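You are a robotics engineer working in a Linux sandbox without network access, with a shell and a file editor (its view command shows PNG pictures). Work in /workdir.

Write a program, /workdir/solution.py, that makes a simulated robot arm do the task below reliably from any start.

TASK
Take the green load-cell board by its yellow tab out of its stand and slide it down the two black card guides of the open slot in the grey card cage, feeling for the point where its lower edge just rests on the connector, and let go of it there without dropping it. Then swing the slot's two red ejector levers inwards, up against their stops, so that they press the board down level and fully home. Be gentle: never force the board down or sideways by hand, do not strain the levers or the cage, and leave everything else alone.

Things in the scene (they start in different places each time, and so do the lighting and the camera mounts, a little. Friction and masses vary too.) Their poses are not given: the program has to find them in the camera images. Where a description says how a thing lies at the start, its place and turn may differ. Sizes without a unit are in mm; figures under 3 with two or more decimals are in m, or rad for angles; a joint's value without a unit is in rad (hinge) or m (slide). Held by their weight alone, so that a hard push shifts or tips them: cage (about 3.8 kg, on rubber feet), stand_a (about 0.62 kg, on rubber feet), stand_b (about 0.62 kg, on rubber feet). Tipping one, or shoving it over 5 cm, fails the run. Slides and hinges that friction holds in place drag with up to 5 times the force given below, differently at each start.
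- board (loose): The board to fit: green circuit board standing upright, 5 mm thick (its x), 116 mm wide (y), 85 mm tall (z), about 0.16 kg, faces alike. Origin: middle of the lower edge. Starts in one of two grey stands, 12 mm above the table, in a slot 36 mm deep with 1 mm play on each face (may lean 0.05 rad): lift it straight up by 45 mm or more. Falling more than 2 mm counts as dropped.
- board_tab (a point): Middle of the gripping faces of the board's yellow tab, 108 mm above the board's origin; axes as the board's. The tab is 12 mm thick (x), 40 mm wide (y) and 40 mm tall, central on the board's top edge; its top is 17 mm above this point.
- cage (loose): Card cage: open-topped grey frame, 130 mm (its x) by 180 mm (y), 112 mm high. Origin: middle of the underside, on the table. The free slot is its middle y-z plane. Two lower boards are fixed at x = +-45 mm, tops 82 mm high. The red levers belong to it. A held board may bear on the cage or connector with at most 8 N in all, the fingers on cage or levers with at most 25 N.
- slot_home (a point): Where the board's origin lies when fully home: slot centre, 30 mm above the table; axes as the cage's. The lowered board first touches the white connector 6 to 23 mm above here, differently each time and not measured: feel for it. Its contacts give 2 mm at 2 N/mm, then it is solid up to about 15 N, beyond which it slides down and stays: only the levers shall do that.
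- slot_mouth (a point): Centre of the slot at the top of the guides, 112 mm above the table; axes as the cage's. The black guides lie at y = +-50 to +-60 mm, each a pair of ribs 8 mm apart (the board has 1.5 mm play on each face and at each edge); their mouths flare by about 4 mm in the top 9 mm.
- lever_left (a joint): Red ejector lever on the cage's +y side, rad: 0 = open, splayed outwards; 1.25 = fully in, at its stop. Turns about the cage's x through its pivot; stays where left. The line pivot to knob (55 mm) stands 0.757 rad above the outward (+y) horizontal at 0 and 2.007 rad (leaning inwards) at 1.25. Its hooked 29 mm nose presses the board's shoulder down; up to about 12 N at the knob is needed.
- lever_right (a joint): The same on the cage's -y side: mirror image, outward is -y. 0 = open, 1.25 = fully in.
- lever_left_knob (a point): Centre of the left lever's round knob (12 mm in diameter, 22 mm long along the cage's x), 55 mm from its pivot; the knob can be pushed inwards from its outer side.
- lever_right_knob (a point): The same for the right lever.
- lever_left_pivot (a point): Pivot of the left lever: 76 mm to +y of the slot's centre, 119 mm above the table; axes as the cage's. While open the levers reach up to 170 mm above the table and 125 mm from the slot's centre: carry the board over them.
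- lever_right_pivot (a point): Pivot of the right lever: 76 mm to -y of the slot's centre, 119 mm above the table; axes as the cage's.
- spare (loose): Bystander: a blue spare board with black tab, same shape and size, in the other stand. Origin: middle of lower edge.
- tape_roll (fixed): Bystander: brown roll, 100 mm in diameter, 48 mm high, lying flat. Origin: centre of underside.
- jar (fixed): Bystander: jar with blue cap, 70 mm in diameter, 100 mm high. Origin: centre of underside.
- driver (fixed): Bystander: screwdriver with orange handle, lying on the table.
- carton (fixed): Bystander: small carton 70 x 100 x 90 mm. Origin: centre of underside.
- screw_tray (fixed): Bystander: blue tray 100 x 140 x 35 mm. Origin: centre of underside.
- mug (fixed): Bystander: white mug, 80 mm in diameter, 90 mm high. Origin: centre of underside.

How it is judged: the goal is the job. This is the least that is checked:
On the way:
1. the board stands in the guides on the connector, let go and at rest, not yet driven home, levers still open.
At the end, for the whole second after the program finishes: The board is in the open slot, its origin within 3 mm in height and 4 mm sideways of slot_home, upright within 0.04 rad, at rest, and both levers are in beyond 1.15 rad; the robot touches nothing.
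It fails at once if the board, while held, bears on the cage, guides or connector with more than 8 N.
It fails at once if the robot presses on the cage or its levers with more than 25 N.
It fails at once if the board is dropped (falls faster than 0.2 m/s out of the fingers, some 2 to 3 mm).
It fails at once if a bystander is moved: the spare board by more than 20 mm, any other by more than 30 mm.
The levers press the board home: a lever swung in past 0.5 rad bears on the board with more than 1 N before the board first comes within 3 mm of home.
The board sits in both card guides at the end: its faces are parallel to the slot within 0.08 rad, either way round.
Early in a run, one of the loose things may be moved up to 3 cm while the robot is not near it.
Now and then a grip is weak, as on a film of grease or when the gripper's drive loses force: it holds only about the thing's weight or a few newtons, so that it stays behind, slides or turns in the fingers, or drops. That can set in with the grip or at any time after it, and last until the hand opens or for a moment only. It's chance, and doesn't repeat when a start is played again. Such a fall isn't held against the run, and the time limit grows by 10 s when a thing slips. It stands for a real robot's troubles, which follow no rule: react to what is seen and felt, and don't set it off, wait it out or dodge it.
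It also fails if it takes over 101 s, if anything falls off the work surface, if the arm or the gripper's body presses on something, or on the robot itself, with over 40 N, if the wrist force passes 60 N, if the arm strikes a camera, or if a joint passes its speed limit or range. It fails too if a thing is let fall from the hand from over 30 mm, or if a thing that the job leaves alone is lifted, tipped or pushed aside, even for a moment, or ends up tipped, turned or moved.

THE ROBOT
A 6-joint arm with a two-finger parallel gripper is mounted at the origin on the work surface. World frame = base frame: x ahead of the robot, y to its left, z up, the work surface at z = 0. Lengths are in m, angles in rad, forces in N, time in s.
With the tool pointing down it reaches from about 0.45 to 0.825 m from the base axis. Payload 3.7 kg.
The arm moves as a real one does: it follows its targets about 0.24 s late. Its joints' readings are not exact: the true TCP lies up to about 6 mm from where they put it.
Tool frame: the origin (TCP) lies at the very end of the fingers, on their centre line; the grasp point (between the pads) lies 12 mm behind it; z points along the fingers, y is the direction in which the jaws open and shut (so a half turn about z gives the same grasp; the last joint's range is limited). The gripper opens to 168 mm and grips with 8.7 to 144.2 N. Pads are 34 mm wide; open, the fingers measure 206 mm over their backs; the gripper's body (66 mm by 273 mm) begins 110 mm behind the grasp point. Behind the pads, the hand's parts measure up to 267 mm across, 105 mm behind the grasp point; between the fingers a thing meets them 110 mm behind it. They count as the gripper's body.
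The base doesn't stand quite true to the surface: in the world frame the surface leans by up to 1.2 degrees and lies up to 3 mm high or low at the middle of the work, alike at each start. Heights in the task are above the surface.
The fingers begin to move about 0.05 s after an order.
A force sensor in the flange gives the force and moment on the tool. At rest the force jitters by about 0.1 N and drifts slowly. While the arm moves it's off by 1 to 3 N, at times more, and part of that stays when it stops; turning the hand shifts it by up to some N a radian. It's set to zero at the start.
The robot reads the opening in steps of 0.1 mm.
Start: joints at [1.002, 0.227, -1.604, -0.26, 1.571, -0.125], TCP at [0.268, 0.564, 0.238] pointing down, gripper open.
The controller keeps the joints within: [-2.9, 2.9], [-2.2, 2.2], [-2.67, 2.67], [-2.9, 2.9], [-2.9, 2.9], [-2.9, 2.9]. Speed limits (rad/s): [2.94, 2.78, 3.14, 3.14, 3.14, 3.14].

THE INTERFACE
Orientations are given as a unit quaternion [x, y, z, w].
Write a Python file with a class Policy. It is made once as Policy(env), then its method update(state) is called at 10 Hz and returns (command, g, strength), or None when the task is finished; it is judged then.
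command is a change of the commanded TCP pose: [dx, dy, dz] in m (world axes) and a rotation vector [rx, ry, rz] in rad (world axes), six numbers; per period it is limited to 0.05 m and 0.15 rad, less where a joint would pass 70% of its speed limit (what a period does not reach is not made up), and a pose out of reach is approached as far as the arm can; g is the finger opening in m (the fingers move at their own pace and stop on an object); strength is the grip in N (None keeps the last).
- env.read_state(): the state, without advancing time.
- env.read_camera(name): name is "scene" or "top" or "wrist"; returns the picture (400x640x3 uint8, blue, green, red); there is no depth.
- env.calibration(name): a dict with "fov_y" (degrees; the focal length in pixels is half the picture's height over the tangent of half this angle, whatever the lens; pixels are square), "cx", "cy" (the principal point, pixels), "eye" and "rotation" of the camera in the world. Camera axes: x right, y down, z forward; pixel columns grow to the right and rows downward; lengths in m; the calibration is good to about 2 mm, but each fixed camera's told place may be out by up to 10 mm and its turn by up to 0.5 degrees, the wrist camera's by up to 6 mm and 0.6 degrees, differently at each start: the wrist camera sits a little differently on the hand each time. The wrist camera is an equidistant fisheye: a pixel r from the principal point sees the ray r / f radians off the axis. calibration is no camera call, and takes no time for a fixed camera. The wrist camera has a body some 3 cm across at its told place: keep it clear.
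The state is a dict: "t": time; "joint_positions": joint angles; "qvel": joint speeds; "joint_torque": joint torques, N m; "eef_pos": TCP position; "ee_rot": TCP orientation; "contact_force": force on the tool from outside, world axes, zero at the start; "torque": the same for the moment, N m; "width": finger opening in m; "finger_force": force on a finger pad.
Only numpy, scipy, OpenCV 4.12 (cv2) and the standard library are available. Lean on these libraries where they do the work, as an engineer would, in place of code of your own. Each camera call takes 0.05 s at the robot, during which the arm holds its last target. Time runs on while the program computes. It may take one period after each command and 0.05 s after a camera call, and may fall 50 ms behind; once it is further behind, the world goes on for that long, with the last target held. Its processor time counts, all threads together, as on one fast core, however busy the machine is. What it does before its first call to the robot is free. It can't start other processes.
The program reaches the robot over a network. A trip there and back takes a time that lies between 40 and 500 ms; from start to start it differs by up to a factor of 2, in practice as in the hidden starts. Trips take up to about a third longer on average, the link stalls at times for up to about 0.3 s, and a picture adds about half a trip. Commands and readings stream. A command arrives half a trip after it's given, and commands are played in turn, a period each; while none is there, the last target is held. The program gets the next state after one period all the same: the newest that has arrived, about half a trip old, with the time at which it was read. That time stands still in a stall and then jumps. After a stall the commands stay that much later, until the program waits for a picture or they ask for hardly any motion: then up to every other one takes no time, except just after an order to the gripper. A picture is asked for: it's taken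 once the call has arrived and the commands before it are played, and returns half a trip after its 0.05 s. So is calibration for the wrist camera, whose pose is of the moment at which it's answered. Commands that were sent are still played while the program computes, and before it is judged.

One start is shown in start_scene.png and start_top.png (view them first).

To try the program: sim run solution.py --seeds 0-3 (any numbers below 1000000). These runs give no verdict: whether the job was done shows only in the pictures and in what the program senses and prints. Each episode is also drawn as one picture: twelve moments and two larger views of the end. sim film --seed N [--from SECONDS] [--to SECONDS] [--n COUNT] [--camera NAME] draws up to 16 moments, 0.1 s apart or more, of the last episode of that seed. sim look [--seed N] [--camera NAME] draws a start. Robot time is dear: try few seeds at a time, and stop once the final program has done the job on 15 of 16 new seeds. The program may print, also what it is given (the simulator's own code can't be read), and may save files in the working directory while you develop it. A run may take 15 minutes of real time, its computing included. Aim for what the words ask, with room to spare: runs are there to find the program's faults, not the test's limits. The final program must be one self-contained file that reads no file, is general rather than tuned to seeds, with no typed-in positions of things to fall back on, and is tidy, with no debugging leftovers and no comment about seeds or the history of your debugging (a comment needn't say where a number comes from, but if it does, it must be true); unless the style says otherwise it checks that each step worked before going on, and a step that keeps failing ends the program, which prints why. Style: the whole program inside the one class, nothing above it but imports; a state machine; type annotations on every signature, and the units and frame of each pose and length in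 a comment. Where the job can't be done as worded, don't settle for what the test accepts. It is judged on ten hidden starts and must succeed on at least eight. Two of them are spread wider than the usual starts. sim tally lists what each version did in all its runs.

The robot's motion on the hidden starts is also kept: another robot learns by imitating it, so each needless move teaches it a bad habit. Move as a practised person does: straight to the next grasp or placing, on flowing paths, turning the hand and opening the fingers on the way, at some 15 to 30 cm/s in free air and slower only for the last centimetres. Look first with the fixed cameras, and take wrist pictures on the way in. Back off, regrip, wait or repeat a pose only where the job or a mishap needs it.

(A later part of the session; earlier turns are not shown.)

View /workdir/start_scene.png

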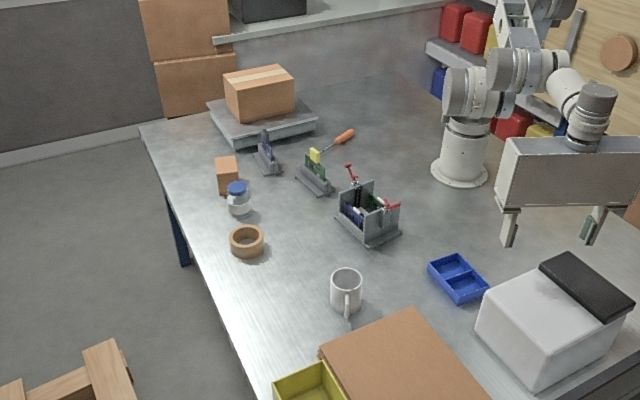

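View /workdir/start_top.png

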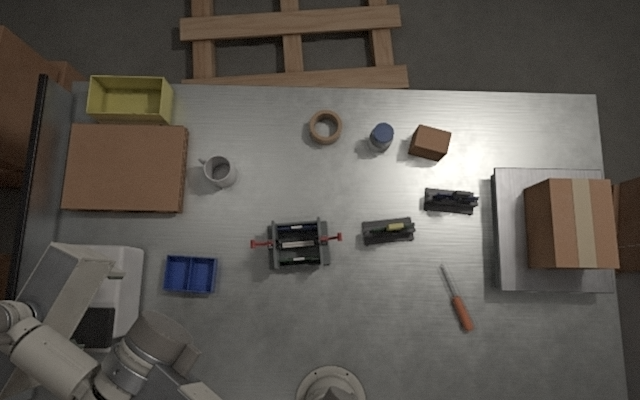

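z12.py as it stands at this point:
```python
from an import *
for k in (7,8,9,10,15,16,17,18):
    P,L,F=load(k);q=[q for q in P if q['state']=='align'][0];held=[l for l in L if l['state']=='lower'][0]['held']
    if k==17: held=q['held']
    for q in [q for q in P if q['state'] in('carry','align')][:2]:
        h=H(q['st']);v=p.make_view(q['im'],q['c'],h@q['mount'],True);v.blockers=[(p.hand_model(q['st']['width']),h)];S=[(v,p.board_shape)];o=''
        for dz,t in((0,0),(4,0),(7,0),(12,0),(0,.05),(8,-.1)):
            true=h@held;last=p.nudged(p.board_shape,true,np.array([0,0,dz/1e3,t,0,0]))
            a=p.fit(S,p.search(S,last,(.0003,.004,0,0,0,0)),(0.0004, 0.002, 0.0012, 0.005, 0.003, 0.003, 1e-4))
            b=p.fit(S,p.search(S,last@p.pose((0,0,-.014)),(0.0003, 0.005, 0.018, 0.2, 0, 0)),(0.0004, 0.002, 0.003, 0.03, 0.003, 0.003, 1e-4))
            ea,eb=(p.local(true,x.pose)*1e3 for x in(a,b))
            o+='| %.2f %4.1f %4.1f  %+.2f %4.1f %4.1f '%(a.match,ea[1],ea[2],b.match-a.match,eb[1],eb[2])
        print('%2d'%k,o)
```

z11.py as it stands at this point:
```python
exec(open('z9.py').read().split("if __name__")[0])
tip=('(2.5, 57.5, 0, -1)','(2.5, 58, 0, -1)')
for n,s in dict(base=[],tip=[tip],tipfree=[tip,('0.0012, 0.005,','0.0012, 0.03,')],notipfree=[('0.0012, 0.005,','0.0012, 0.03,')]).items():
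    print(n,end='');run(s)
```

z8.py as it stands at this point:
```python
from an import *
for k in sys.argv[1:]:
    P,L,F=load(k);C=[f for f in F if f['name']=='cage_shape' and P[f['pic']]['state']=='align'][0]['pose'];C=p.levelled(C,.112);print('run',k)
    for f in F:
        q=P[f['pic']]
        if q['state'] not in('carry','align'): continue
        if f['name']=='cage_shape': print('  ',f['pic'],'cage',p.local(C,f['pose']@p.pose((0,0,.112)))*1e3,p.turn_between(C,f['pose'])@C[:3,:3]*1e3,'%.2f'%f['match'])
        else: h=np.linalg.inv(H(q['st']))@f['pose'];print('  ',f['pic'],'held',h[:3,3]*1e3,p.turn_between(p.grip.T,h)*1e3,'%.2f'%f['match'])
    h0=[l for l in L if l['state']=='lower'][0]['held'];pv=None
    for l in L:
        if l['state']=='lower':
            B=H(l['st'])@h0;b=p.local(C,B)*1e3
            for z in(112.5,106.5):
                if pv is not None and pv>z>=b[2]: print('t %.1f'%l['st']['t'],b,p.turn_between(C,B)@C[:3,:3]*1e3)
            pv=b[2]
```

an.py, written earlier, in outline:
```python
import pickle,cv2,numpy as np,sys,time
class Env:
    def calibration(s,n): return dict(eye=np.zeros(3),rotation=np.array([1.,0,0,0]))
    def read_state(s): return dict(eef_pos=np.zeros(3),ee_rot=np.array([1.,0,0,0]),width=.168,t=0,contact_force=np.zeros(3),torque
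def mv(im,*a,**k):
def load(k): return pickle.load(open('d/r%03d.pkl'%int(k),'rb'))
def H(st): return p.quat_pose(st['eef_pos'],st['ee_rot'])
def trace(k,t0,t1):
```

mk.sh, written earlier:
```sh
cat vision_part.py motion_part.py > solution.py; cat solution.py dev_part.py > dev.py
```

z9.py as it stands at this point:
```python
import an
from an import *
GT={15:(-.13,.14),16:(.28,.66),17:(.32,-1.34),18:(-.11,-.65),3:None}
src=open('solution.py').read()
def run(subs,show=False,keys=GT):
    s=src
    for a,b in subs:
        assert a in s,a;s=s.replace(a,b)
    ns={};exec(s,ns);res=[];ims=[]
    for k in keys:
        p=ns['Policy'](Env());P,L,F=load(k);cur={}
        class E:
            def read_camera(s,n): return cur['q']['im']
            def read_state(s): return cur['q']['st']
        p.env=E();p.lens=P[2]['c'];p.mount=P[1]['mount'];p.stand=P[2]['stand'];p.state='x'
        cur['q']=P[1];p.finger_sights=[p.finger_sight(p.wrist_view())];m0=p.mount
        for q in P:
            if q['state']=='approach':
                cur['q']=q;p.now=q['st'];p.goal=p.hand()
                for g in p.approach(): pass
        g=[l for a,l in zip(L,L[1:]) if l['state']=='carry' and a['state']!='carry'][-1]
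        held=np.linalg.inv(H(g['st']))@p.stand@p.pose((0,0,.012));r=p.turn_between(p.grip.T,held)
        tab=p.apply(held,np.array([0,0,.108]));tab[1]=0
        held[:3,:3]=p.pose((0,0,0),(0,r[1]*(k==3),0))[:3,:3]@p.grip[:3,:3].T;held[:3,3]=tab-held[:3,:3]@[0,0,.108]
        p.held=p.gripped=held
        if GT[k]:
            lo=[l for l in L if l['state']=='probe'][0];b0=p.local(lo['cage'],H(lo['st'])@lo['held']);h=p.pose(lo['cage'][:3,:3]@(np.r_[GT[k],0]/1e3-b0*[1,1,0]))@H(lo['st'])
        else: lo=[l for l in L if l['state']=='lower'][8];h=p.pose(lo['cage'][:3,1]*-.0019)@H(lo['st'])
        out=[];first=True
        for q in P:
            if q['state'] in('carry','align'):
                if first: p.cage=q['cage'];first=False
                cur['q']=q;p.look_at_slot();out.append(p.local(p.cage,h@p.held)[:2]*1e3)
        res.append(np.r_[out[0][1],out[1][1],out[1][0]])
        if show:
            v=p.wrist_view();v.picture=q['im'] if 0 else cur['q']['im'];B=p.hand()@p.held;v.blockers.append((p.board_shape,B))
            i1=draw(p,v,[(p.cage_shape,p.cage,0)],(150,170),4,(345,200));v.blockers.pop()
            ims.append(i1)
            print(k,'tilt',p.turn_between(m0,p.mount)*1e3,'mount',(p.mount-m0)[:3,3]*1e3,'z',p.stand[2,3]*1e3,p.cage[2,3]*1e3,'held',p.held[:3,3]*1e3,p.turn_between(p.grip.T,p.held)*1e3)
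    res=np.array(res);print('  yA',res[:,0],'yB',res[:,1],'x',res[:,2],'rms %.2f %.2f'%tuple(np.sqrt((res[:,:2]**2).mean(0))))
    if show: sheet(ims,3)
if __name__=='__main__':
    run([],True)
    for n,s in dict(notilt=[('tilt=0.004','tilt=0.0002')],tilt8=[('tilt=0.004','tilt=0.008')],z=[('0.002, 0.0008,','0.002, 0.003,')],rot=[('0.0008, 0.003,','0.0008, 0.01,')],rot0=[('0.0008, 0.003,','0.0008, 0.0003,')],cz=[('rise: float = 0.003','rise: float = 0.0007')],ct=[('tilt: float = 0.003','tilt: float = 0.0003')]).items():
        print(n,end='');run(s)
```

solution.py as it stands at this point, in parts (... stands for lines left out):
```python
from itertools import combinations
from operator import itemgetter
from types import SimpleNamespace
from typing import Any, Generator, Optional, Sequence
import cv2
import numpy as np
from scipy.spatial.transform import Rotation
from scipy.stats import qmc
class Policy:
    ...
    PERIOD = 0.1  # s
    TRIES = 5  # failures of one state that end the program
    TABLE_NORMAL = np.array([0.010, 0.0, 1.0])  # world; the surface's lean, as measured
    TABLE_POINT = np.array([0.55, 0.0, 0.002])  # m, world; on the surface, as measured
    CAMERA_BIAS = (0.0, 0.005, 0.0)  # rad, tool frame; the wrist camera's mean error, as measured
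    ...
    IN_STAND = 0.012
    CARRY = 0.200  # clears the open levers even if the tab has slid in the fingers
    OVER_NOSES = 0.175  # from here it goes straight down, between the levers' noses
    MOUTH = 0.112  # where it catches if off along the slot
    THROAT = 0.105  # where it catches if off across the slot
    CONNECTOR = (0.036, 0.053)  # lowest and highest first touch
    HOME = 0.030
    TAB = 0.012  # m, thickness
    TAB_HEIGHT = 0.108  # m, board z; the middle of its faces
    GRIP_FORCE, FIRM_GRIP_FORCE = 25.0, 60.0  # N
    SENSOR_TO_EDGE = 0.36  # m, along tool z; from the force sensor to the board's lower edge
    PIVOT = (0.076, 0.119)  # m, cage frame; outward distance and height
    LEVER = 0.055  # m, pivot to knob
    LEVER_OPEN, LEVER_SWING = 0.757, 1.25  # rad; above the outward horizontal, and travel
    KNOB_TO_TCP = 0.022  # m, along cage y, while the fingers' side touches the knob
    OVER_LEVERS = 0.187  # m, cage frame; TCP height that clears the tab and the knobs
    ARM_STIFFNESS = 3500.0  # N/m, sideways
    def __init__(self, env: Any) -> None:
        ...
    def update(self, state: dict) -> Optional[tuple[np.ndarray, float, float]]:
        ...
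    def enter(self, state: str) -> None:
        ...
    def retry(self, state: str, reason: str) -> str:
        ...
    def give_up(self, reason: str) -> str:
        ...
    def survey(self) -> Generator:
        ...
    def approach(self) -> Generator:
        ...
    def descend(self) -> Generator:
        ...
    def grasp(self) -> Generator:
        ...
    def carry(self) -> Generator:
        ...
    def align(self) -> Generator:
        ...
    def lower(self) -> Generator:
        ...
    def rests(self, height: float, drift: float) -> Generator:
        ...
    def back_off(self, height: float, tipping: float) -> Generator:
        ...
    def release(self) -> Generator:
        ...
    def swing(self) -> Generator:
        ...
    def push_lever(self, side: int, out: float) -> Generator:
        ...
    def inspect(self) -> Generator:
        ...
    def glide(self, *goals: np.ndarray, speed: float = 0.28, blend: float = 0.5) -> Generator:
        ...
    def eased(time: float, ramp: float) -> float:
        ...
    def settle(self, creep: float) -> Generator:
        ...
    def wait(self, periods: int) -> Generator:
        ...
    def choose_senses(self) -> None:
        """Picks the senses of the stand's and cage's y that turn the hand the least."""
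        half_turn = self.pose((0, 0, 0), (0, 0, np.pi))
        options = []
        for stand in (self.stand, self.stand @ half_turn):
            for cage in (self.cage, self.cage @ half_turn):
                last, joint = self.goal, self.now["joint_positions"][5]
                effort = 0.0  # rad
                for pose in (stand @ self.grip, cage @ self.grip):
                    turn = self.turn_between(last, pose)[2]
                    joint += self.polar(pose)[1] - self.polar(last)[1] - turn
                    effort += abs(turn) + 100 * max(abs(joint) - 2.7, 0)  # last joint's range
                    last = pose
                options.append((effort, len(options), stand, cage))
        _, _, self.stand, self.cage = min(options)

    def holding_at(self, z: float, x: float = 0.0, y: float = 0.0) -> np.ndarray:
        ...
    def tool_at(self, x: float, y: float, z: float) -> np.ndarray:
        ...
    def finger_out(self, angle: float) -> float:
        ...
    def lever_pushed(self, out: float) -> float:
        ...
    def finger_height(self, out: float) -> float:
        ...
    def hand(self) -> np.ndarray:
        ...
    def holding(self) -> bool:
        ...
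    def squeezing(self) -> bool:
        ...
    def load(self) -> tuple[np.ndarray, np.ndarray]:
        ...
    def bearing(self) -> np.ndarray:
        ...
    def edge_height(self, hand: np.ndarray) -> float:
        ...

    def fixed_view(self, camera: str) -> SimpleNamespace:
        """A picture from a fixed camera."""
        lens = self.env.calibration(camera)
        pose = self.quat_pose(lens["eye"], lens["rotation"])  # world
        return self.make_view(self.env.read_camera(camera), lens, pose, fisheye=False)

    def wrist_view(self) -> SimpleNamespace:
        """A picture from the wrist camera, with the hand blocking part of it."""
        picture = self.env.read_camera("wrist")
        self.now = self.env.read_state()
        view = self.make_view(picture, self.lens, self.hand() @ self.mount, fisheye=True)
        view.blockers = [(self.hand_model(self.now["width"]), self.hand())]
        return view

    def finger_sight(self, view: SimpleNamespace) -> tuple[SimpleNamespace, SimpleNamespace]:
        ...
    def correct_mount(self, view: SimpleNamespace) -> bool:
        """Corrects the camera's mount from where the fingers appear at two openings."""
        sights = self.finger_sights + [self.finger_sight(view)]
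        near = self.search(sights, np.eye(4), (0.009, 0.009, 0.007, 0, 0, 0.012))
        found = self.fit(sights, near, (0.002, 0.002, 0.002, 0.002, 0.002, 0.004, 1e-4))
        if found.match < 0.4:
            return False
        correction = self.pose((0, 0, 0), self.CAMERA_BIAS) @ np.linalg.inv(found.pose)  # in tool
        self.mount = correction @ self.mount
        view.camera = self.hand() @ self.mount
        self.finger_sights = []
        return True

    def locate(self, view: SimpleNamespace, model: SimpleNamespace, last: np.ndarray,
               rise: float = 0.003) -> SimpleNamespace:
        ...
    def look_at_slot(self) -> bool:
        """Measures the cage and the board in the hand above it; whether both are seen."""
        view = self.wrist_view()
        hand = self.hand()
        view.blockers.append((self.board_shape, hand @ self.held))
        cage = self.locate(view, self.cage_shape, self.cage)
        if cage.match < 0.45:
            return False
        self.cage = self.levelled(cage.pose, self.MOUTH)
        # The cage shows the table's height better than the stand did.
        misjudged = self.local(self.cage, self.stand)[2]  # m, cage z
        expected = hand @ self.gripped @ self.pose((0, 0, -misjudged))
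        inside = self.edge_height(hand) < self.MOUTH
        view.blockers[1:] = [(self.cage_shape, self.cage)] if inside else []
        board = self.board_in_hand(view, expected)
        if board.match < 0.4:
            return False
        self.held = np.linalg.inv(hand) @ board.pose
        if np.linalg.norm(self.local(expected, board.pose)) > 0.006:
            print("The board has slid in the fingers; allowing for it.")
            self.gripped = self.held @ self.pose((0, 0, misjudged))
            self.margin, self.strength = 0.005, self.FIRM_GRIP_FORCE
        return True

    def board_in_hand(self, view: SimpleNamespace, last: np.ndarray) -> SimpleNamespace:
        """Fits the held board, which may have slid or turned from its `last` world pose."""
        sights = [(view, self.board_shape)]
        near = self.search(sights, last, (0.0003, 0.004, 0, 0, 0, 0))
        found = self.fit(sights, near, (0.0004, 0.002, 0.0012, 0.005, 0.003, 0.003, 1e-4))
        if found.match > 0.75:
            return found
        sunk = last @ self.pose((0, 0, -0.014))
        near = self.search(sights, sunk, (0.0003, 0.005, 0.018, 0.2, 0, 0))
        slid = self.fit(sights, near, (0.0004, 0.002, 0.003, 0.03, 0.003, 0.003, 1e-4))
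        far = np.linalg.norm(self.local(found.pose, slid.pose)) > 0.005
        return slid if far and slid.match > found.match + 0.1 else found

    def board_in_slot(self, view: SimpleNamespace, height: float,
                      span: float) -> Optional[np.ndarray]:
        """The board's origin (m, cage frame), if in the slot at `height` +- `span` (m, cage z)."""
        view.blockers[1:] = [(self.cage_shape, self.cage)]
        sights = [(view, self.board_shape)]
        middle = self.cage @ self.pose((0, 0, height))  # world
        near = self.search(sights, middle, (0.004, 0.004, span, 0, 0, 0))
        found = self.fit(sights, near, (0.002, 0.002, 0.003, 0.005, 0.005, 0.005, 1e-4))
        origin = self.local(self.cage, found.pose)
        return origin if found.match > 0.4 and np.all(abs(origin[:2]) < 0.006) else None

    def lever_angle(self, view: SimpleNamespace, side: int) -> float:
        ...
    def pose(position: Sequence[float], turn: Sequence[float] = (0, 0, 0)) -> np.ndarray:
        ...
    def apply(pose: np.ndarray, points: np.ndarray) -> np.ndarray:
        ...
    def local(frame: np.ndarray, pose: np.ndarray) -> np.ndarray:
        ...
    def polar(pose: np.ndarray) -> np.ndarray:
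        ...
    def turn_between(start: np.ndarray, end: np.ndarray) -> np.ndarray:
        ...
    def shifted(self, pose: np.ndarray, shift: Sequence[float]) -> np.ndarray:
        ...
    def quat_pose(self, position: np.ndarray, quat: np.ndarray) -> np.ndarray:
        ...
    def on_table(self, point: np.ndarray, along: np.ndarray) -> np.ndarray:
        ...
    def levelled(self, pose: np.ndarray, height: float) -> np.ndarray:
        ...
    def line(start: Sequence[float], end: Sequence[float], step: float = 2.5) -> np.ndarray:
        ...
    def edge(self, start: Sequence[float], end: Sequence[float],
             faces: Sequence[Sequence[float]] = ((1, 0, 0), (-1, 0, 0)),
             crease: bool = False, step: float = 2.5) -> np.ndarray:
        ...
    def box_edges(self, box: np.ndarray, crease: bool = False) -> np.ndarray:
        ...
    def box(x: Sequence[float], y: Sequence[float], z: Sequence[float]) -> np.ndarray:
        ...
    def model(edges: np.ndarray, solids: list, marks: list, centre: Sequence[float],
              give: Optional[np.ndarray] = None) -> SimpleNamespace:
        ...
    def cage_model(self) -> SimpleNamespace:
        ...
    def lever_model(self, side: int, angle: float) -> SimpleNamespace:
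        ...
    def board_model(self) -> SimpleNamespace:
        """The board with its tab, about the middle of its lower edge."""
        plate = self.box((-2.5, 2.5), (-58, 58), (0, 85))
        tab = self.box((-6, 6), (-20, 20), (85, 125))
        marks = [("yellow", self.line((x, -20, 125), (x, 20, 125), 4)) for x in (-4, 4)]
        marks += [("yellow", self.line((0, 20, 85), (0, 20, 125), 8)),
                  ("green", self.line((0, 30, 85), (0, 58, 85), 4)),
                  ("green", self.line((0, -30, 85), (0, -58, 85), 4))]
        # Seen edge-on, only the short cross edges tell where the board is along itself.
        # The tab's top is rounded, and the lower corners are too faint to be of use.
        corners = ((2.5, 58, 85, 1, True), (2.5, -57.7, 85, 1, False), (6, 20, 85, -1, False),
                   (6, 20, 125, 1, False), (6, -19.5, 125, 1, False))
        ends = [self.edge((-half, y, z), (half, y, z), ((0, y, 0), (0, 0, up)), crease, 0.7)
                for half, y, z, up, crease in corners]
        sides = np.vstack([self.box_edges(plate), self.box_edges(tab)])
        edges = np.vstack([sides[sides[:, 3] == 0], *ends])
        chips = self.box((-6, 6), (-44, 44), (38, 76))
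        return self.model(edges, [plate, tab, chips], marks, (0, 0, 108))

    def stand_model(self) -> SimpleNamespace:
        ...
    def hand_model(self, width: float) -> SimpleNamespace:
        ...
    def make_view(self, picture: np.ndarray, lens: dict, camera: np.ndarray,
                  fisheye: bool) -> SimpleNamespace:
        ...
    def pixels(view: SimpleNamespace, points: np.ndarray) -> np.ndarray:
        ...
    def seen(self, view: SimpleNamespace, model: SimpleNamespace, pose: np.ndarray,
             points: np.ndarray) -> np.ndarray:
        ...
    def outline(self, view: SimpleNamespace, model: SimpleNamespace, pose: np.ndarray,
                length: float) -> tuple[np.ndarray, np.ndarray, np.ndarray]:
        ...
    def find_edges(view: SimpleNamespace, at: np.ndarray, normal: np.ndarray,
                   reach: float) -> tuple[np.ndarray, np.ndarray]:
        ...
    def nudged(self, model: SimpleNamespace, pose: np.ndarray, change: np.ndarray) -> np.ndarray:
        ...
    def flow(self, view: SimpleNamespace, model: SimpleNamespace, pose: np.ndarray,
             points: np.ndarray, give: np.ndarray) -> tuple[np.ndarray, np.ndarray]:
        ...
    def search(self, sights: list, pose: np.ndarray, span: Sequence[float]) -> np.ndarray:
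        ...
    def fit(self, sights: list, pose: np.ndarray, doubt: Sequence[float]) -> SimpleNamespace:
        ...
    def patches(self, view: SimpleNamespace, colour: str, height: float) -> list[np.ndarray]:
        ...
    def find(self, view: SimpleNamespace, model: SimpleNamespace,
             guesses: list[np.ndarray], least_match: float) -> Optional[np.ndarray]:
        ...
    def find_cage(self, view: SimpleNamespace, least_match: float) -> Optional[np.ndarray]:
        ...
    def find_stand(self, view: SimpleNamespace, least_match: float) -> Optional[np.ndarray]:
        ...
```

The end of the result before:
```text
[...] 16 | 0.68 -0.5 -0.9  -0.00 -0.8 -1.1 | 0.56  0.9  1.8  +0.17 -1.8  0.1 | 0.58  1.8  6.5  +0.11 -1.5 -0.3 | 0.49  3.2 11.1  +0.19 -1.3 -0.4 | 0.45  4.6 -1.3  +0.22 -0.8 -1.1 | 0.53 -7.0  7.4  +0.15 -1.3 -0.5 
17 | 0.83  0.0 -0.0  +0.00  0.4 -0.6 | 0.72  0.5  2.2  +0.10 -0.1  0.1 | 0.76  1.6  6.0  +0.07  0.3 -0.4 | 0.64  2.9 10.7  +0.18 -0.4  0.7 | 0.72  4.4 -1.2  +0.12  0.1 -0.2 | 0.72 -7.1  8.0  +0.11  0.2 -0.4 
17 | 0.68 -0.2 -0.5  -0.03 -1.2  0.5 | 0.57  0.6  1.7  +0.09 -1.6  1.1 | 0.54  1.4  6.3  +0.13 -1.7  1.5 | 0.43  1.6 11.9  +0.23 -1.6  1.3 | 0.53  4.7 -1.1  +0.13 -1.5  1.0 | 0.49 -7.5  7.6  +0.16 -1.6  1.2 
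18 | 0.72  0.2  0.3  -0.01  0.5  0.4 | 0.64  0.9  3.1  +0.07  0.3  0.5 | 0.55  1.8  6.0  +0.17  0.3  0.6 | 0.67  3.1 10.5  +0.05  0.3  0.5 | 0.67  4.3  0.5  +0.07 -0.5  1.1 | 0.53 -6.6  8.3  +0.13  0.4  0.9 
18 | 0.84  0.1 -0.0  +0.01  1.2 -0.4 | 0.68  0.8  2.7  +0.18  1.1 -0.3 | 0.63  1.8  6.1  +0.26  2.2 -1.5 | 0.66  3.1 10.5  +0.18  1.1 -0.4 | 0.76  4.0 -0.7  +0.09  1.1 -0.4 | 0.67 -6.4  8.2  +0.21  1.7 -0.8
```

```bash
cd /workdir && export OMP_NUM_THREADS=1 OPENBLAS_NUM_THREADS=1; cp solution.py keep.py; sed -i 's/for dz,t in((0,0),.*/for dz,t in((0,0),(8,-.1)):/' z12.py; for y in 57.85 58; do sed "s/corners = ((2.5, 58, 85, 1, True),/corners = ((2.5, $y, 0, -1, False), (2.5, 58, 85, 1, True),/" keep.py > solution.py; python3 z12.py | awk '{printf "%s/%s ", $7,$14}'; echo; done; cp keep.py solution.py
```

```text
-0.8/-0.8 -0.4/2.3 0.1/0.1 -4.9/-5.0 -0.1/-0.0 3.4/3.4 -1.8/-1.8 2.5/2.5 -0.9/-0.9 -3.6/-3.6 -0.9/-1.0 -0.9/-1.1 2.1/2.1 -1.7/-1.6 1.2/1.1 1.8/2.0 
-0.9/-0.9 2.1/2.1 -0.0/-0.0 -5.0/-5.2 -0.2/-0.2 3.3/3.3 -2.8/-1.9 2.3/2.4 -1.1/-1.1 -3.7/-3.7 -1.0/-1.1 -1.1/-1.2 2.0/2.0 -1.9/-1.6 1.0/1.0 1.6/2.1
```

```bash
cd /workdir && export OMP_NUM_THREADS=1 OPENBLAS_NUM_THREADS=1; python3 - <<'E'
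s=open('solution.py').read()
def rep(a,b,n=1):
    global s
    assert s.count(a)==n,(a,s.count(a));s=s.replace(a,b)
def between(a,b,new):
    global s
    i=s.index(a);j=s.index(b,i);s=s[:i]+new+s[j:]
between('    def board_in_hand(','    def board_in_slot','''    def board_in_hand(self, view: SimpleNamespace, last: np.ndarray) -> SimpleNamespace:
        """Fits the held board, which may have slid or turned from its `last` world pose.

        A free fit is coarse, so it is believed only where it shows a clear change.
        """
        sights = [(view, self.board_shape)]
        near = self.search(sights, last @ self.pose((0, 0, -0.013)), (3e-4, 0.005, 0.018, 0.2, 0, 0))
        free = self.fit(sights, near, (0.0004, 0.002, 0.003, 0.03, 0.003, 0.003, 1e-4))
        turned = self.turn_between(last, free.pose) @ last[:3, 0]  # rad, about board x
        slid = self.local(last, free.pose)[2]  # m, board z
        if free.match > 0.4 and abs(turned) > 0.05:
            return free
        if free.match > 0.4 and abs(slid) > 0.004:
            last = last @ self.pose((0, 0, slid))
        near = self.search(sights, last, (3e-4, 0.004, 0, 0, 0, 0))
        return self.fit(sights, near, (0.0004, 0.002, 0.0012, 0.005, 0.003, 0.003, 1e-4))

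''')
rep("board.pose)) > 0.006:","board.pose)) > 0.005:")
rep("np.linalg.inv(found.pose)  # in tool\n        self.mount = correction @ self.mount","np.linalg.inv(found.pose)\n        self.mount = correction @ self.mount  # tool frame")
rep("self.search(sights, last @ self.pose((0, 0, -0.013)), (3e-4, 0.005, 0.018, 0.2, 0, 0))","self.search(sights, sunk, (0.0003, 0.005, 0.018, 0.2, 0, 0))")
rep("        near = self.search(sights, sunk,","        sunk = last @ self.pose((0, 0, -0.013))  # world; the middle of how far it can slide\n        near = self.search(sights, sunk,")
rep("(3e-4, 0.004,","(0.0003, 0.004,")
open('solution.py','w').write(s)
E
awk 'length>100{print NR": "$0}' solution.py; python3 z11.py 2>&1 | head -1; sh mk.sh; sed 's/abs(joint) - 2.7/abs(joint) - 1.2/' dev.py > fa.py; sim run fa.py --seeds 24 | grep -v drawn;  sim run dev.py --seeds 100-103 | grep -v drawn
```

```text
base  yA [ 0.64  0.31  0.47 -0.76  0.07] yB [-0.05 -0.06  0.56 -0.48 -0.32] x [-0.13  0.18  0.27 -0.43 -0.21] rms 0.51 0.36
seed 24: ran (45.13 s, 0.6 s of it while the program computed)
  peaks (forces smoothed over 0.04 s; joint_speed as a share of its limit): {'wrist_N': 17.93, 'joint_speed': 0.23}
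  printed:
    Done: the levers are in at 1.26 and 1.25 rad, with the board under them.
    /workdir/d/r019.pkl  survey@0.1 approach@0.7 descend@5.2 grasp@6.6 carry@7.0 align@12.3 lower@13.7 release@25.0 swing@25.6 swing@35.7 inspect@42.2 done@43.6
1 run
seed 100: ran (43.61 s, 0.52 s of it while the program computed)
  peaks (forces smoothed over 0.04 s; joint_speed as a share of its limit): {'wrist_N': 17.51, 'joint_speed': 0.28}
  printed:
    Done: the levers are in at 1.24 and 1.26 rad, with the board under them.
    /workdir/d/r022.pkl  survey@0.1 approach@0.6 descend@4.9 grasp@6.2 carry@6.6 align@11.4 lower@12.8 release@25.8 swing@26.4 swing@32.5 inspect@40.9 done@42.1
seed 101: ran (48.05 s, 0.53 s of it while the program computed)
  peaks (forces smoothed over 0.04 s; joint_speed as a share of its limit): {'wrist_N': 17.21, 'joint_speed': 0.23}
  printed:
    Done: the levers are in at 1.25 and 1.27 rad, with the board under them.
    /workdir/d/r020.pkl  survey@0.1 approach@0.7 descend@5.4 grasp@6.7 carry@7.0 align@12.5 lower@13.8 release@26.1 swing@26.7 swing@36.5 inspect@45.4 done@46.6
seed 102: ran (46.36 s, 0.71 s of it while the program computed)
  peaks (forces smoothed over 0.04 s; joint_speed as a share of its limit): {'wrist_N': 15.39, 'joint_speed': 0.23}
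  printed:
    Done: the levers are in at 1.27 and 1.26 rad, with the board under them.
    /workdir/d/r023.pkl  survey@0.1 approach@0.8 descend@5.5 grasp@6.8 carry@7.2 align@12.4 lower@14.0 release@28.4 swing@29.0 swing@36.9 inspect@43.6 done@44.8
seed 103: ran (49.64 s, 0.52 s of it while the program computed)
  peaks (forces smoothed over 0.04 s; joint_speed as a share of its limit): {'wrist_N': 16.63, 'joint_speed': 0.27}
  printed:
    The board has slid in the fingers; allowing for it.
    Done: the levers are in at 1.26 and 1.27 rad, with the board under them.
    /workdir/d/r021.pkl  survey@0.0 approach@0.6 descend@4.6 grasp@6.0 carry@6.4 align@10.9 lower@12.2 release@30.1 swing@30.6 swing@39.2 inspect@47.0 done@48.2
4 run
```

```bash
cd /workdir && export OMP_NUM_THREADS=1 OPENBLAS_NUM_THREADS=1; python3 sm.py 19 20 21 22 23 | cut -c1-210; python3 z8.py 21; python3 - <<'E'
from an import *
P,L,F=load(19);q=np.array([l['st']['joint_positions'][5] for l in L]);print(q[::25])
E
python3 an.py 21 >/dev/null
```

View /workdir/d/v0.png

```text
== run 19
 lower: endz 47.7 maxFz 3.3 preFz -0.54..1.29 side x -0.03..0.04 y -0.05..0.05 held [ 0.39 -0.01 91.  ] [-0.15  0.39  0.3 ] cage n [ 10.     0.   999.95] [420.5  170.4    2.74]
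 lever +1 stop 74.7 z 164.6 peak 18.0 [-0.27 16.43  7.44] 132:6/-6 122:7/-4 112:8/-4 104:13/-4 96:14/9 88:13/5 80:13/7
 lever -1 stop 74.6 z 164.2 peak 15.7 [ -7.32 -12.66   5.65] 132:4/-3 122:5/-2 112:5/-3 104:5/-5 96:6/-4 88:6/-4 80:7/-4
 fits c0:0.84 s0:0.64 h2:0.69 s2:0.19 s2:0.70 c3:0.48 c3:0.75 b3:0.91 b3:0.91 c4:0.79 b4:0.84 b4:0.81 b5:0.55 c6:0.72 c6:0.71 h6:1.00 h6:0.88 b6:0.57
 cage moved [  0.32   0.08 112.14] hand [ 4.67 -5.    2.19]
== run 20
 lower: endz 44.3 maxFz 3.4 preFz -0.37..1.33 side x 0.04..0.14 y -0.01..0.15 held [-0.31  0.25 92.61] [-2.1  -0.74  0.49] cage n [ 10.     0.   999.95] [543.31 208.09   1.7 ]
 lever +1 stop 74.7 z 164.5 peak 17.8 [-0.54 16.31  7.15] 132:6/-5 122:7/-3 112:8/-2 104:9/-2 96:14/7 88:14/6 80:13/6
 lever -1 stop 74.7 z 163.7 peak 15.4 [ -5.01 -13.16   6.34] 132:7/-3 122:10/0 112:8/-2 104:8/-2 96:8/-2 88:8/2 80:8/2
 fits c0:0.94 s0:0.66 h2:0.77 s2:0.36 s2:0.69 c3:0.50 c3:0.93 b3:0.70 b3:0.74 c4:0.81 b4:0.58 b4:0.66 b5:0.70 c6:0.76 h6:0.56 h6:0.62 b6:0.68
 cage moved [  0.25   0.18 113.23] hand [-2.9   0.41 -1.36]
== run 21
 lower: endz 36.0 maxFz 3.4 preFz -0.45..0.99 side x -0.03..0.14 y -1.75..0.10 held [-0.76 -0.18 93.64] [ 0.39  0.92 -0.03] cage n [ 10.     0.   999.95] [596.35  36.28   3.84]
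 lever +1 stop 74.6 z 164.3 peak 17.2 [-2.58 14.9   8.17] 132:7/-3 122:8/1 112:7/-0 104:7/1 96:7/2 88:12/0 80:12/3
 lever -1 stop 73.6 z 165.3 peak 9.6 [-0.85 -8.99  3.23] 132:7/1 122:6/2 112:6/3 104:4/3 96:4/2 88:4/-1 80:4/-2
 fits c0:0.93 s0:0.84 h2:0.76 s2:0.53 s2:0.73 c3:0.28 c3:0.88 b3:0.78 b3:0.80 c4:0.79 b4:0.73 b4:0.78 b5:0.96 c6:0.78 h6:0.81 h6:0.88 b6:0.81
 cage moved [  0.61  -0.47 111.66] hand [-3.29  2.43  0.99]
== run 22
 lower: endz 42.2 maxFz 4.2 preFz -0.01..1.71 side x 0.00..0.09 y -0.06..0.06 held [-0.57 -0.38 92.25] [-0.9  -0.78  1.06] cage n [ 10.     0.   999.95] [494.76 198.39   2.21]
 lever +1 stop 74.7 z 164.3 peak 11.2 [ 4.69  9.21 -4.33] 132:2/-2 122:3/-1 112:3/-0 104:4/-0 96:8/-1 88:9/-4 80:9/-0
 lever -1 stop 74.6 z 163.2 peak 18.3 [ -4.26 -15.02   9.54] 132:7/-5 122:7/-5 112:8/-3 104:9/1 96:9/3 88:9/1 80:9/1
 fits c0:0.84 s0:0.65 h2:0.78 s2:0.64 s2:0.78 c3:0.18 c3:0.86 b3:0.81 b3:0.77 c4:0.86 b4:0.84 b4:0.74 b5:0.74 c6:0.75 c6:0.75 h6:0.81 h6:0.75 b6:0.85
 cage moved [  0.36  -0.16 112.92] hand [-4.24 -0.64  0.02]
== run 23
 lower: endz 38.3 maxFz 3.1 preFz -0.63..0.68 side x -0.04..0.06 y -0.05..0.03 held [-0.58  0.25 91.41] [-3.57  0.76  0.71] cage n [ 10.     0.   999.95] [439.68 173.9    2.26]
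 lever +1 stop 74.7 z 164.5 peak 16.0 [-0.01 14.6   6.65] 132:5/-5 122:6/-5 112:7/-4 104:7/-2 96:8/0 88:13/-1 80:12/6
 lever -1 stop 74.6 z 165.4 peak 15.4 [ -8.27 -11.99   5.14] 132:8/3 122:7/5 112:3/-0 104:3/-3 96:4/-4 88:4/-4 80:5/-5
 fits c0:0.93 s0:0.77 h2:0.81 s2:0.41 s2:0.61 c3:0.14 c3:0.91 b3:0.51 b3:0.53 c4:0.84 b4:0.76 b4:0.72 b5:0.74 c6:0.83 h6:0.88 h6:0.69 b6:0.58
 cage moved [ -0.11   0.3  114.07] hand [ 1.81 -0.57  5.16]
run 21
   3 cage [ 17.66  26.43 110.34] [-0.08  0.24 22.67] 0.28
   3 cage [  0.     0.03 111.02] [ 0.65 -1.33  0.57] 0.88
   3 held [ 0.76  0.34 93.44] [-1.92 14.91  0.92] 0.78
   3 held [-0.34  0.28 92.82] [-2.39  1.37  0.7 ] 0.80
   4 cage [  0.  -0. 112.] [-0.03 -1.41  0.  ] 0.79
   4 held [ 1.66  0.13 94.3 ] [-0.51 27.13  1.2 ] 0.73
   4 held [-0.76 -0.18 93.64] [ 0.39  0.92 -0.03] 0.78
t 14.5 [ -0.18   0.04 112.28] [ 1.26 -0.13 -0.  ]
t 16.9 [ -0.18  -0.03 106.31] [ 1.26 -0.19 -0.09]
[-0.13 -0.93 -1.47 -1.46 -1.28 -1.35 -1.35 -1.35 -1.35 -1.35 -1.13 -1.14 -1.18 -1.2  -1.39 -1.6  -1.52]
```

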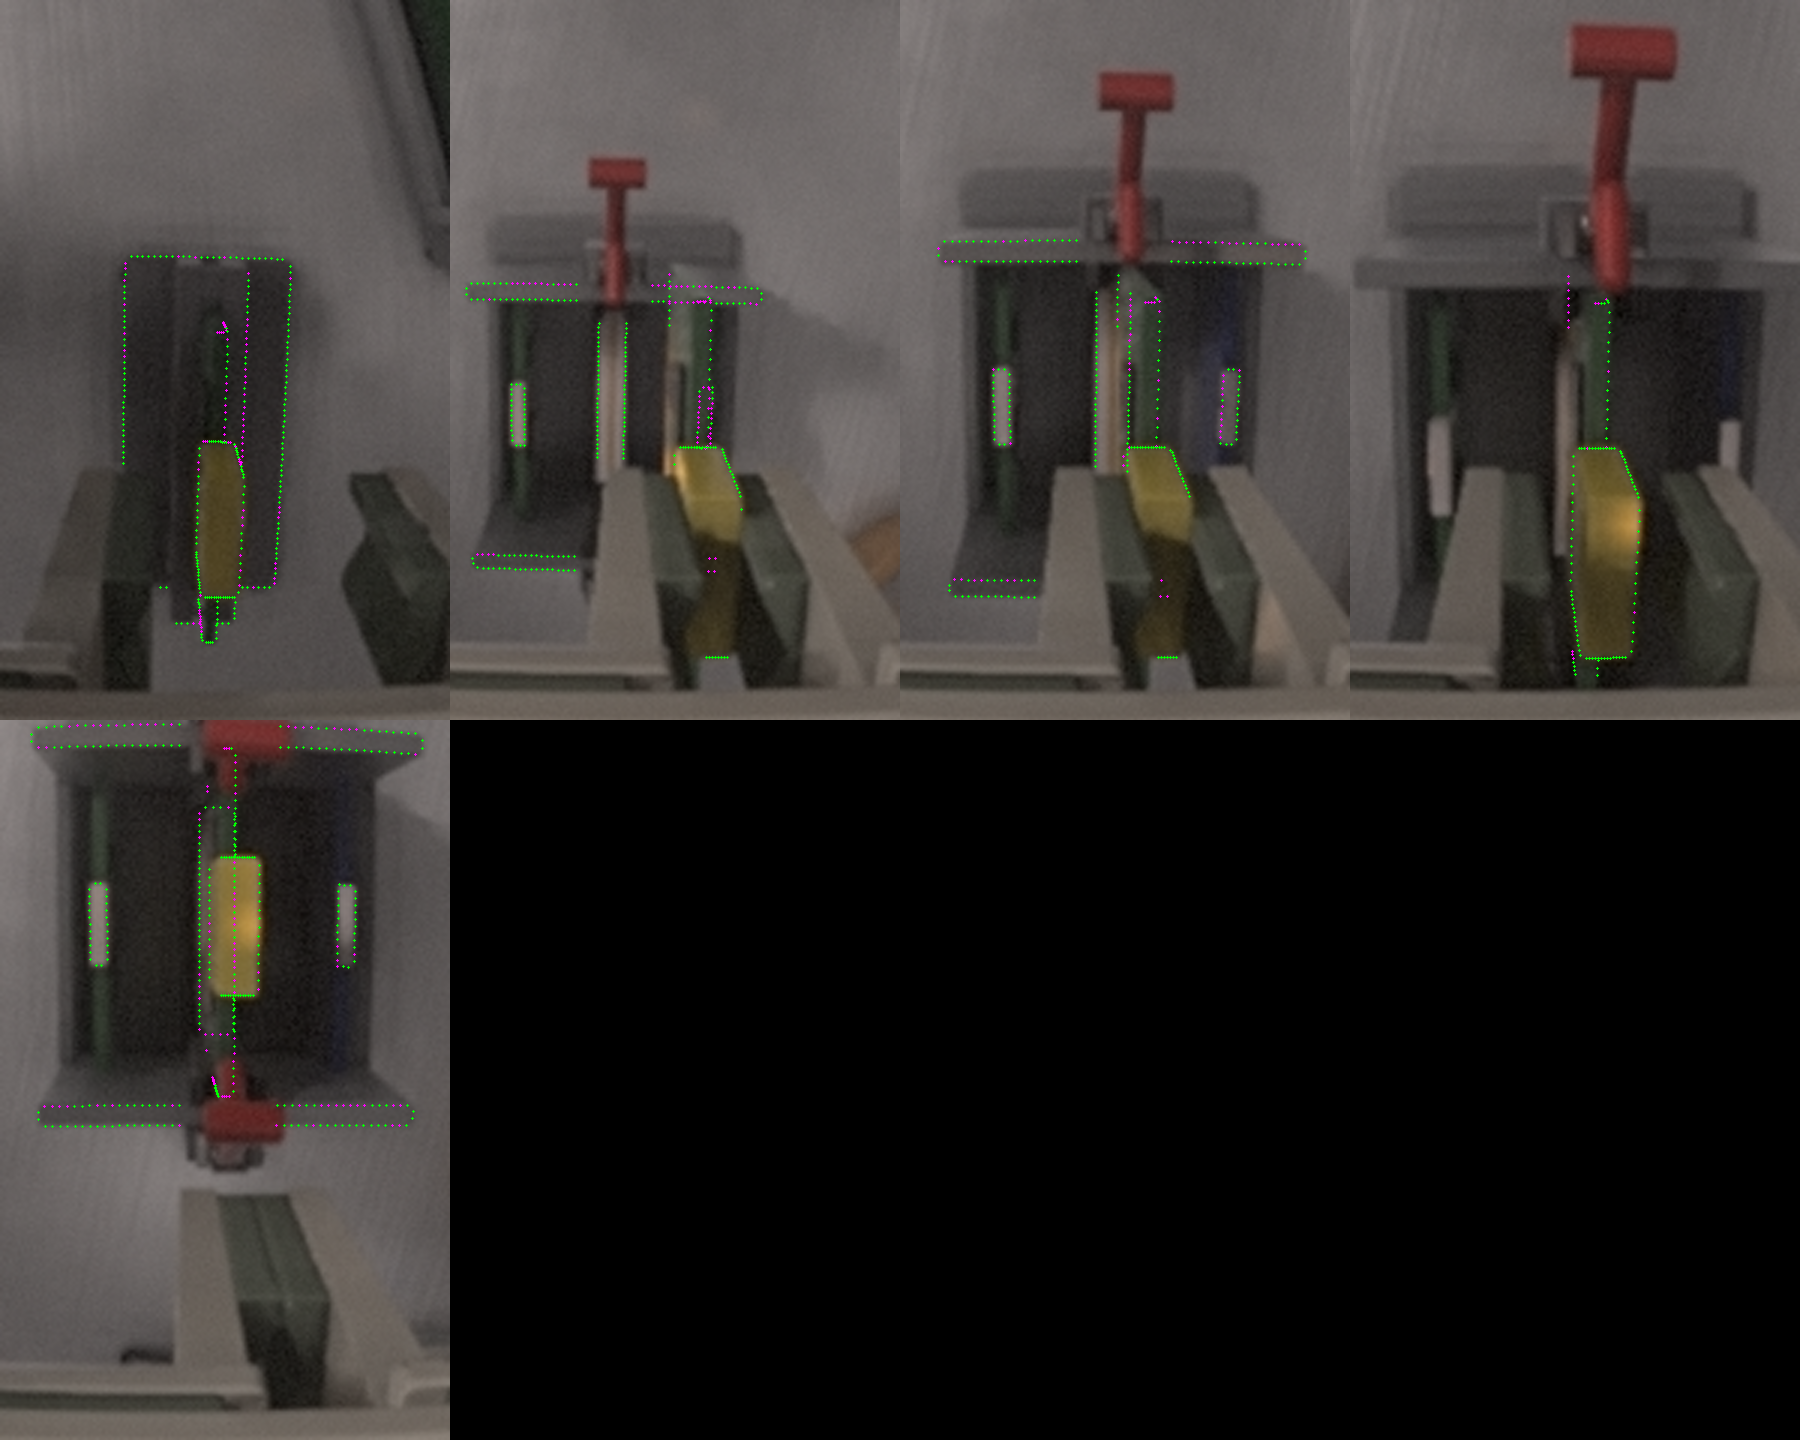

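```bash
cd /workdir && export OMP_NUM_THREADS=1 OPENBLAS_NUM_THREADS=1; sed -i 's/abs(slid) > 0.004/abs(slid) > 0.006/' solution.py; sh mk.sh; python3 - <<'E'
exec(open('z9.py').read().split("if __name__")[0])
GT[21]=None
run([],True,[21])
for k in range(1,24):
    P,L,F=load(k);print(k,'%.2f'%min(l['st']['joint_positions'][5] for l in L),end='; ')
E
sed 's/abs(joint) - 2.7/abs(joint) - 2.0/' dev.py > fa.py; sim run fa.py --seeds 1 | grep -v drawn
```

```text
21 tilt [-1.08  7.82  1.29] mount [ 1.58 -2.56 -1.66] z 1.9793509355710428 3.840026419997204 held [ 0.53 -0.61 89.41] [-0.81 -1.07  0.54]
  yA [-1.23] yB [-0.66] x [-0.5] rms 1.23 0.66
1 -1.98; 2 -2.36; 3 -2.36; 4 -1.99; 5 -1.64; 6 -1.68; 7 -1.87; 8 -1.82; 9 -2.33; 10 -2.10; 11 -2.08; 12 -2.09; 13 -2.08; 14 -1.93; 15 -2.08; 16 -2.16; 17 -2.12; 18 -2.02; 19 -1.68; 20 -2.38; 21 -2.06; 22 -2.45; 23 -2.21; seed 1: ran (41.12 s, 0.52 s of it while the program computed)
  peaks (forces smoothed over 0.04 s; joint_speed as a share of its limit): {'wrist_N': 12.59, 'joint_speed': 0.21}
  printed:
    Done: the levers are in at 1.23 and 1.25 rad, with the board under them.
    /workdir/d/r024.pkl  survey@0.0 approach@0.5 descend@4.9 grasp@6.2 carry@6.6 align@11.3 lower@12.5 release@24.3 swing@24.8 swing@31.7 inspect@38.6 done@39.7
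1 run
```

```bash
cd /workdir && export OMP_NUM_THREADS=1 OPENBLAS_NUM_THREADS=1; python3 - <<'E'
from an import *
for k in (24,22,20,3,9):
    P,L,F=load(k);q=np.array([l['st']['joint_positions'][5] for l in L]);print(k,q[::25],L[q.argmin()]['state'])
E
```

```text
24 [-0.13 -1.15 -1.79 -1.79 -1.77 -1.77 -1.77 -1.77 -1.77 -1.77 -1.55 -1.63 -1.66 -1.98 -1.89 -1.89] swing
22 [-0.13 -1.59 -2.42 -2.2  -1.05 -1.05 -1.05 -1.05 -1.05 -1.05 -1.05 -0.87 -0.94 -1.22 -1.25 -1.19 -1.2 ] descend
20 [-0.13 -1.48 -2.37 -2.34 -1.41 -1.39 -1.39 -1.39 -1.39 -1.39 -1.39 -1.18 -1.24 -1.26 -1.26 -1.63 -1.56 -1.51] descend
3 [-0.13 -1.77 -2.36 -1.75 -1.03 -1.03 -1.03 -1.03 -1.03 -1.03 -0.83 -0.87 -0.9  -0.92 -1.12 -1.24 -1.17 -1.15] carry
9 [-0.13 -1.43 -2.33 -2.31 -1.09 -1.04 -1.04 -1.04 -1.04 -1.04 -0.88 -0.91 -0.93 -0.94 -1.06 -1.23 -1.15 -1.18] carry
```

```bash
cd /workdir && export OMP_NUM_THREADS=1 OPENBLAS_NUM_THREADS=1; python3 - <<'E'
s=open('solution.py').read()
a='''                for pose in (stand @ self.grip, cage @ self.grip):
'''
b='''                # The last joint needs room to spare at the cage, for the way round the levers.
                for pose, limit in ((stand @ self.grip, 2.75), (cage @ self.grip, 2.45)):
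'''
assert a in s;s=s.replace(a,b)
a="max(abs(joint) - 2.7, 0)  # last joint's range"
assert a in s;s=s.replace(a,"max(abs(joint) - limit, 0)")
open('solution.py','w').write(s)
E
sh mk.sh; sed 's/self.grip, 2.75)/self.grip, 2.0)/' dev.py > fa.py; sim run fa.py --seeds 100; python3 sm.py 25 | cut -c1-200;python3 - <<'E'
from an import *
P,L,F=load(25);q=np.array([l['st']['joint_positions'][5] for l in L]);print(q[::25])
E
```

```text
seed 100: ran (45.26 s, 0.65 s of it while the program computed)
  peaks (forces smoothed over 0.04 s; joint_speed as a share of its limit): {'wrist_N': 20.57, 'joint_speed': 0.28}
  printed:
    Done: the levers are in at 1.26 and 1.24 rad, with the board under them.
    /workdir/d/r025.pkl  survey@0.1 approach@0.7 descend@4.9 grasp@6.2 carry@6.6 align@11.4 lower@12.7 release@25.4 swing@25.9 swing@35.3 inspect@42.7 done@43.8
seed 100 drawn, picture: /workdir/pics/film_31_100.png
1 run
== run 25
 lower: endz 43.1 maxFz 4.1 preFz 0.04..1.61 side x -0.01..0.09 y -1.43..0.02 held [-1.19  0.15 92.61] [-1.73 -0.38  0.79] cage n [ 10.     0.   999.95] [494.17 197.71   1.62]
 lever +1 stop 73.7 z 163.9 peak 21.2 [ 3.01 17.65 11.38] 132:7/-6 122:7/-5 112:9/-1 104:9/2 96:13/5 88:14/7 80:14/7
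 lever -1 stop 74.8 z 164.9 peak 9.9 [ 0.49 -9.81  0.87] 132:3/-2 122:4/0 112:5/2 104:3/1 96:3/1 88:3/-2 80:4/-5
 fits c0:0.84 s0:0.65 h2:0.78 s2:0.60 s2:0.64 c3:0.37 c3:0.88 b3:0.60 b3:0.60 c4:0.73 c4:0.73 b4:0.82 b4:0.67 b5:0.75 c6:0.68 c6:0.68 h6:0.62 h6:0.50 b6:0.75
 cage moved [  0.14  -0.55 112.29] hand [-4.28 -0.68 -0.07]
[-0.13  0.4   0.73  1.03  2.08  2.09  2.09  2.09  2.09  2.09  2.07  1.88  1.94  1.97  2.16  2.25  2.21]
```

```bash
cd /workdir && export OMP_NUM_THREADS=1 OPENBLAS_NUM_THREADS=1; python3 - <<'E'
from an import *
for k in range(1,26):
    P,L,F=load(k)
    try: ia=[i for i,q in enumerate(P) if q['state']=='carry'][-1];ib=[i for i,q in enumerate(P) if q['state']=='align'][0]
    except IndexError: continue
    if k in(13,14): continue
    A,B=(max([f for f in F if f['pic']==i and f['name']=='cage_shape'],key=lambda f:f['match'])['pose']@p.pose((0,0,.112)) for i in(ia,ib))
    m=p.turn_between(P[1]['mount'],P[ib]['mount'])*1e3
    d=p.local(A,B)*1e3;dz=(P[ia]['st']['eef_pos']-P[ib]['st']['eef_pos'])[2]
    print(k,'shift',d,'applied',m,'need y %.1f'%(m[1]+d[1]/dz),'x %.1f'%(m[0]+d[0]/dz),'q6 %.2f'%P[ib]['st']['joint_positions'][5])
E
```

```text
2 shift [0.13 0.5  0.52] applied [-4.07  0.82  1.55] need y 7.0 x -2.5 q6 -1.03
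3 shift [0.22 0.8  1.12] applied [-3.9   1.02  1.77] need y 11.1 x -1.2 q6 -1.03
4 shift [-0.5   0.23 -0.29] applied [ 0.83  1.64 -4.53] need y 4.6 x -5.6 q6 -1.03
5 shift [0.45 0.74 1.4 ] applied [-2.69  3.14  3.34] need y 12.3 x 2.9 q6 -1.62
6 shift [ 0.11  0.55 -0.82] applied [-2.98  2.09  9.17] need y 9.0 x -1.6 q6 -1.25
7 shift [0.49 0.64 1.79] applied [-1.52  3.27  3.65] need y 11.3 x 4.6 q6 -1.62
8 shift [ 0.29  0.02 -0.02] applied [-2.83  9.13  5.81] need y 9.4 x 0.8 q6 -1.54
9 shift [-0.16  0.    0.59] applied [-1.38  3.05 -5.06] need y 3.1 x -3.4 q6 -1.04
10 shift [-0.21  0.53  1.36] applied [-3.49  9.12  4.61] need y 15.7 x -6.1 q6 -1.39
11 shift [-0.14  0.39  0.9 ] applied [ 1.14  7.37 -5.78] need y 12.1 x -0.6 q6 -1.48
12 shift [-0.   -0.96  0.38] applied [ 0.79  4.63 -2.76] need y -10.7 x 0.8 q6 -1.60
15 shift [-0.13  0.44  0.19] applied [ 0.7   6.71 -5.73] need y 12.2 x -0.9 q6 -1.49
16 shift [-0.46  0.59  0.02] applied [ 3.49  0.35 -0.08] need y 7.5 x -2.1 q6 -1.28
17 shift [ 0.14  0.62 -0.25] applied [-3.91 -1.83 -3.17] need y 5.9 x -2.1 q6 -1.25
18 shift [-0.18 -0.05  1.8 ] applied [ 2.13  5.38 -3.28] need y 4.7 x -0.1 q6 -1.37
19 shift [ 0.44 -0.12  0.58] applied [-1.53  5.1   6.6 ] need y 3.6 x 3.9 q6 -1.35
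20 shift [-0.   -0.12 -0.63] applied [-1.83  7.6   7.76] need y 6.1 x -1.8 q6 -1.39
21 shift [ 0.   -0.03  0.98] applied [-1.08  7.82  1.29] need y 7.4 x -1.1 q6 -1.84
22 shift [-0.1  -0.03  0.8 ] applied [-0.55  6.96 -4.4 ] need y 6.5 x -1.8 q6 -1.05
23 shift [-0.1  -0.    1.23] applied [0.95 5.92 1.39] need y 5.9 x -0.3 q6 -1.23
24 shift [0.46 0.25 0.17] applied [-1.22  8.42  7.13] need y 11.5 x 4.5 q6 -1.77
25 shift [ 0.09 -0.66 -0.25] applied [ 0.57  6.38 -4.16] need y -1.8 x 1.7 q6 2.08
```

```bash
cd /workdir && export OMP_NUM_THREADS=1 OPENBLAS_NUM_THREADS=1; python3 - <<'E'
s=open('solution.py').read()
def rep(a,b,n=1):
    global s
    assert s.count(a)==n,(a,s.count(a));s=s.replace(a,b)
import re
s=re.sub(r"    CAMERA_BIAS = .*\n","    HAND_LEAN = 0.006  # rad, about the outward direction; missed by the joints, as measured\n",s)
rep('''        correction = self.pose((0, 0, 0), self.CAMERA_BIAS) @ np.linalg.inv(found.pose)
        self.mount = correction @ self.mount  # tool frame
        view.camera = self.hand() @ self.mount
''','''        self.mount = np.linalg.inv(found.pose) @ self.mount
        view.camera = self.wrist_camera()
''')
rep("self.make_view(picture, self.lens, self.hand() @ self.mount, fisheye=True)","self.make_view(picture, self.lens, self.wrist_camera(), fisheye=True)")
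rep('''    def wrist_view(self)''','''    def wrist_camera(self) -> np.ndarray:
        """World pose of the wrist camera."""
        hand = self.hand()
        bearing = self.polar(hand)[1]
        outward = np.array([np.cos(bearing), np.sin(bearing), 0]) @ hand[:3, :3]  # tool frame
        return hand @ self.pose((0, 0, 0), self.HAND_LEAN * outward) @ self.mount

    def wrist_view(self)''')
open('solution.py','w').write(s)
E
python3 - <<'E'
exec(open('z9.py').read().split("if __name__")[0].replace("r[1]*(k==3)","r[1]*(k==3)"))
GT[21]=None;GT[25]=None
run([]);run([('LEAN = 0.006','LEAN = 0.004')]);run([('LEAN = 0.006','LEAN = 0.008')])
E
sh mk.sh
```

```text
  yA [ 0.42  0.23  0.49 -0.82  0.15 -1.4  -4.9 ] yB [-0.09 -0.06  0.57 -0.56 -0.31 -0.79 -0.8 ] x [-0.03  0.38  0.58 -0.14  0.24 -0.61 -0.23] rms 1.97 0.54
The board has slid in the fingers; allowing for it.
  yA [ 0.89  0.56  0.78 -0.53  0.39 -1.08 -5.15] yB [ 0.15  0.05  0.77 -0.39 -0.15 -0.51 -4.73] x [-0.09  0.32  0.49 -0.21  0.11 -0.61 -0.59] rms 2.06 1.83
  yA [ 0.13 -0.1   0.18 -1.11 -0.14 -1.64 -4.82] yB [-0.35 -0.23  0.38 -0.7  -0.44 -1.22 -0.65] x [ 0.04  0.47  0.68 -0.04  0.43 -0.62 -0.37] rms 1.97 0.64
```

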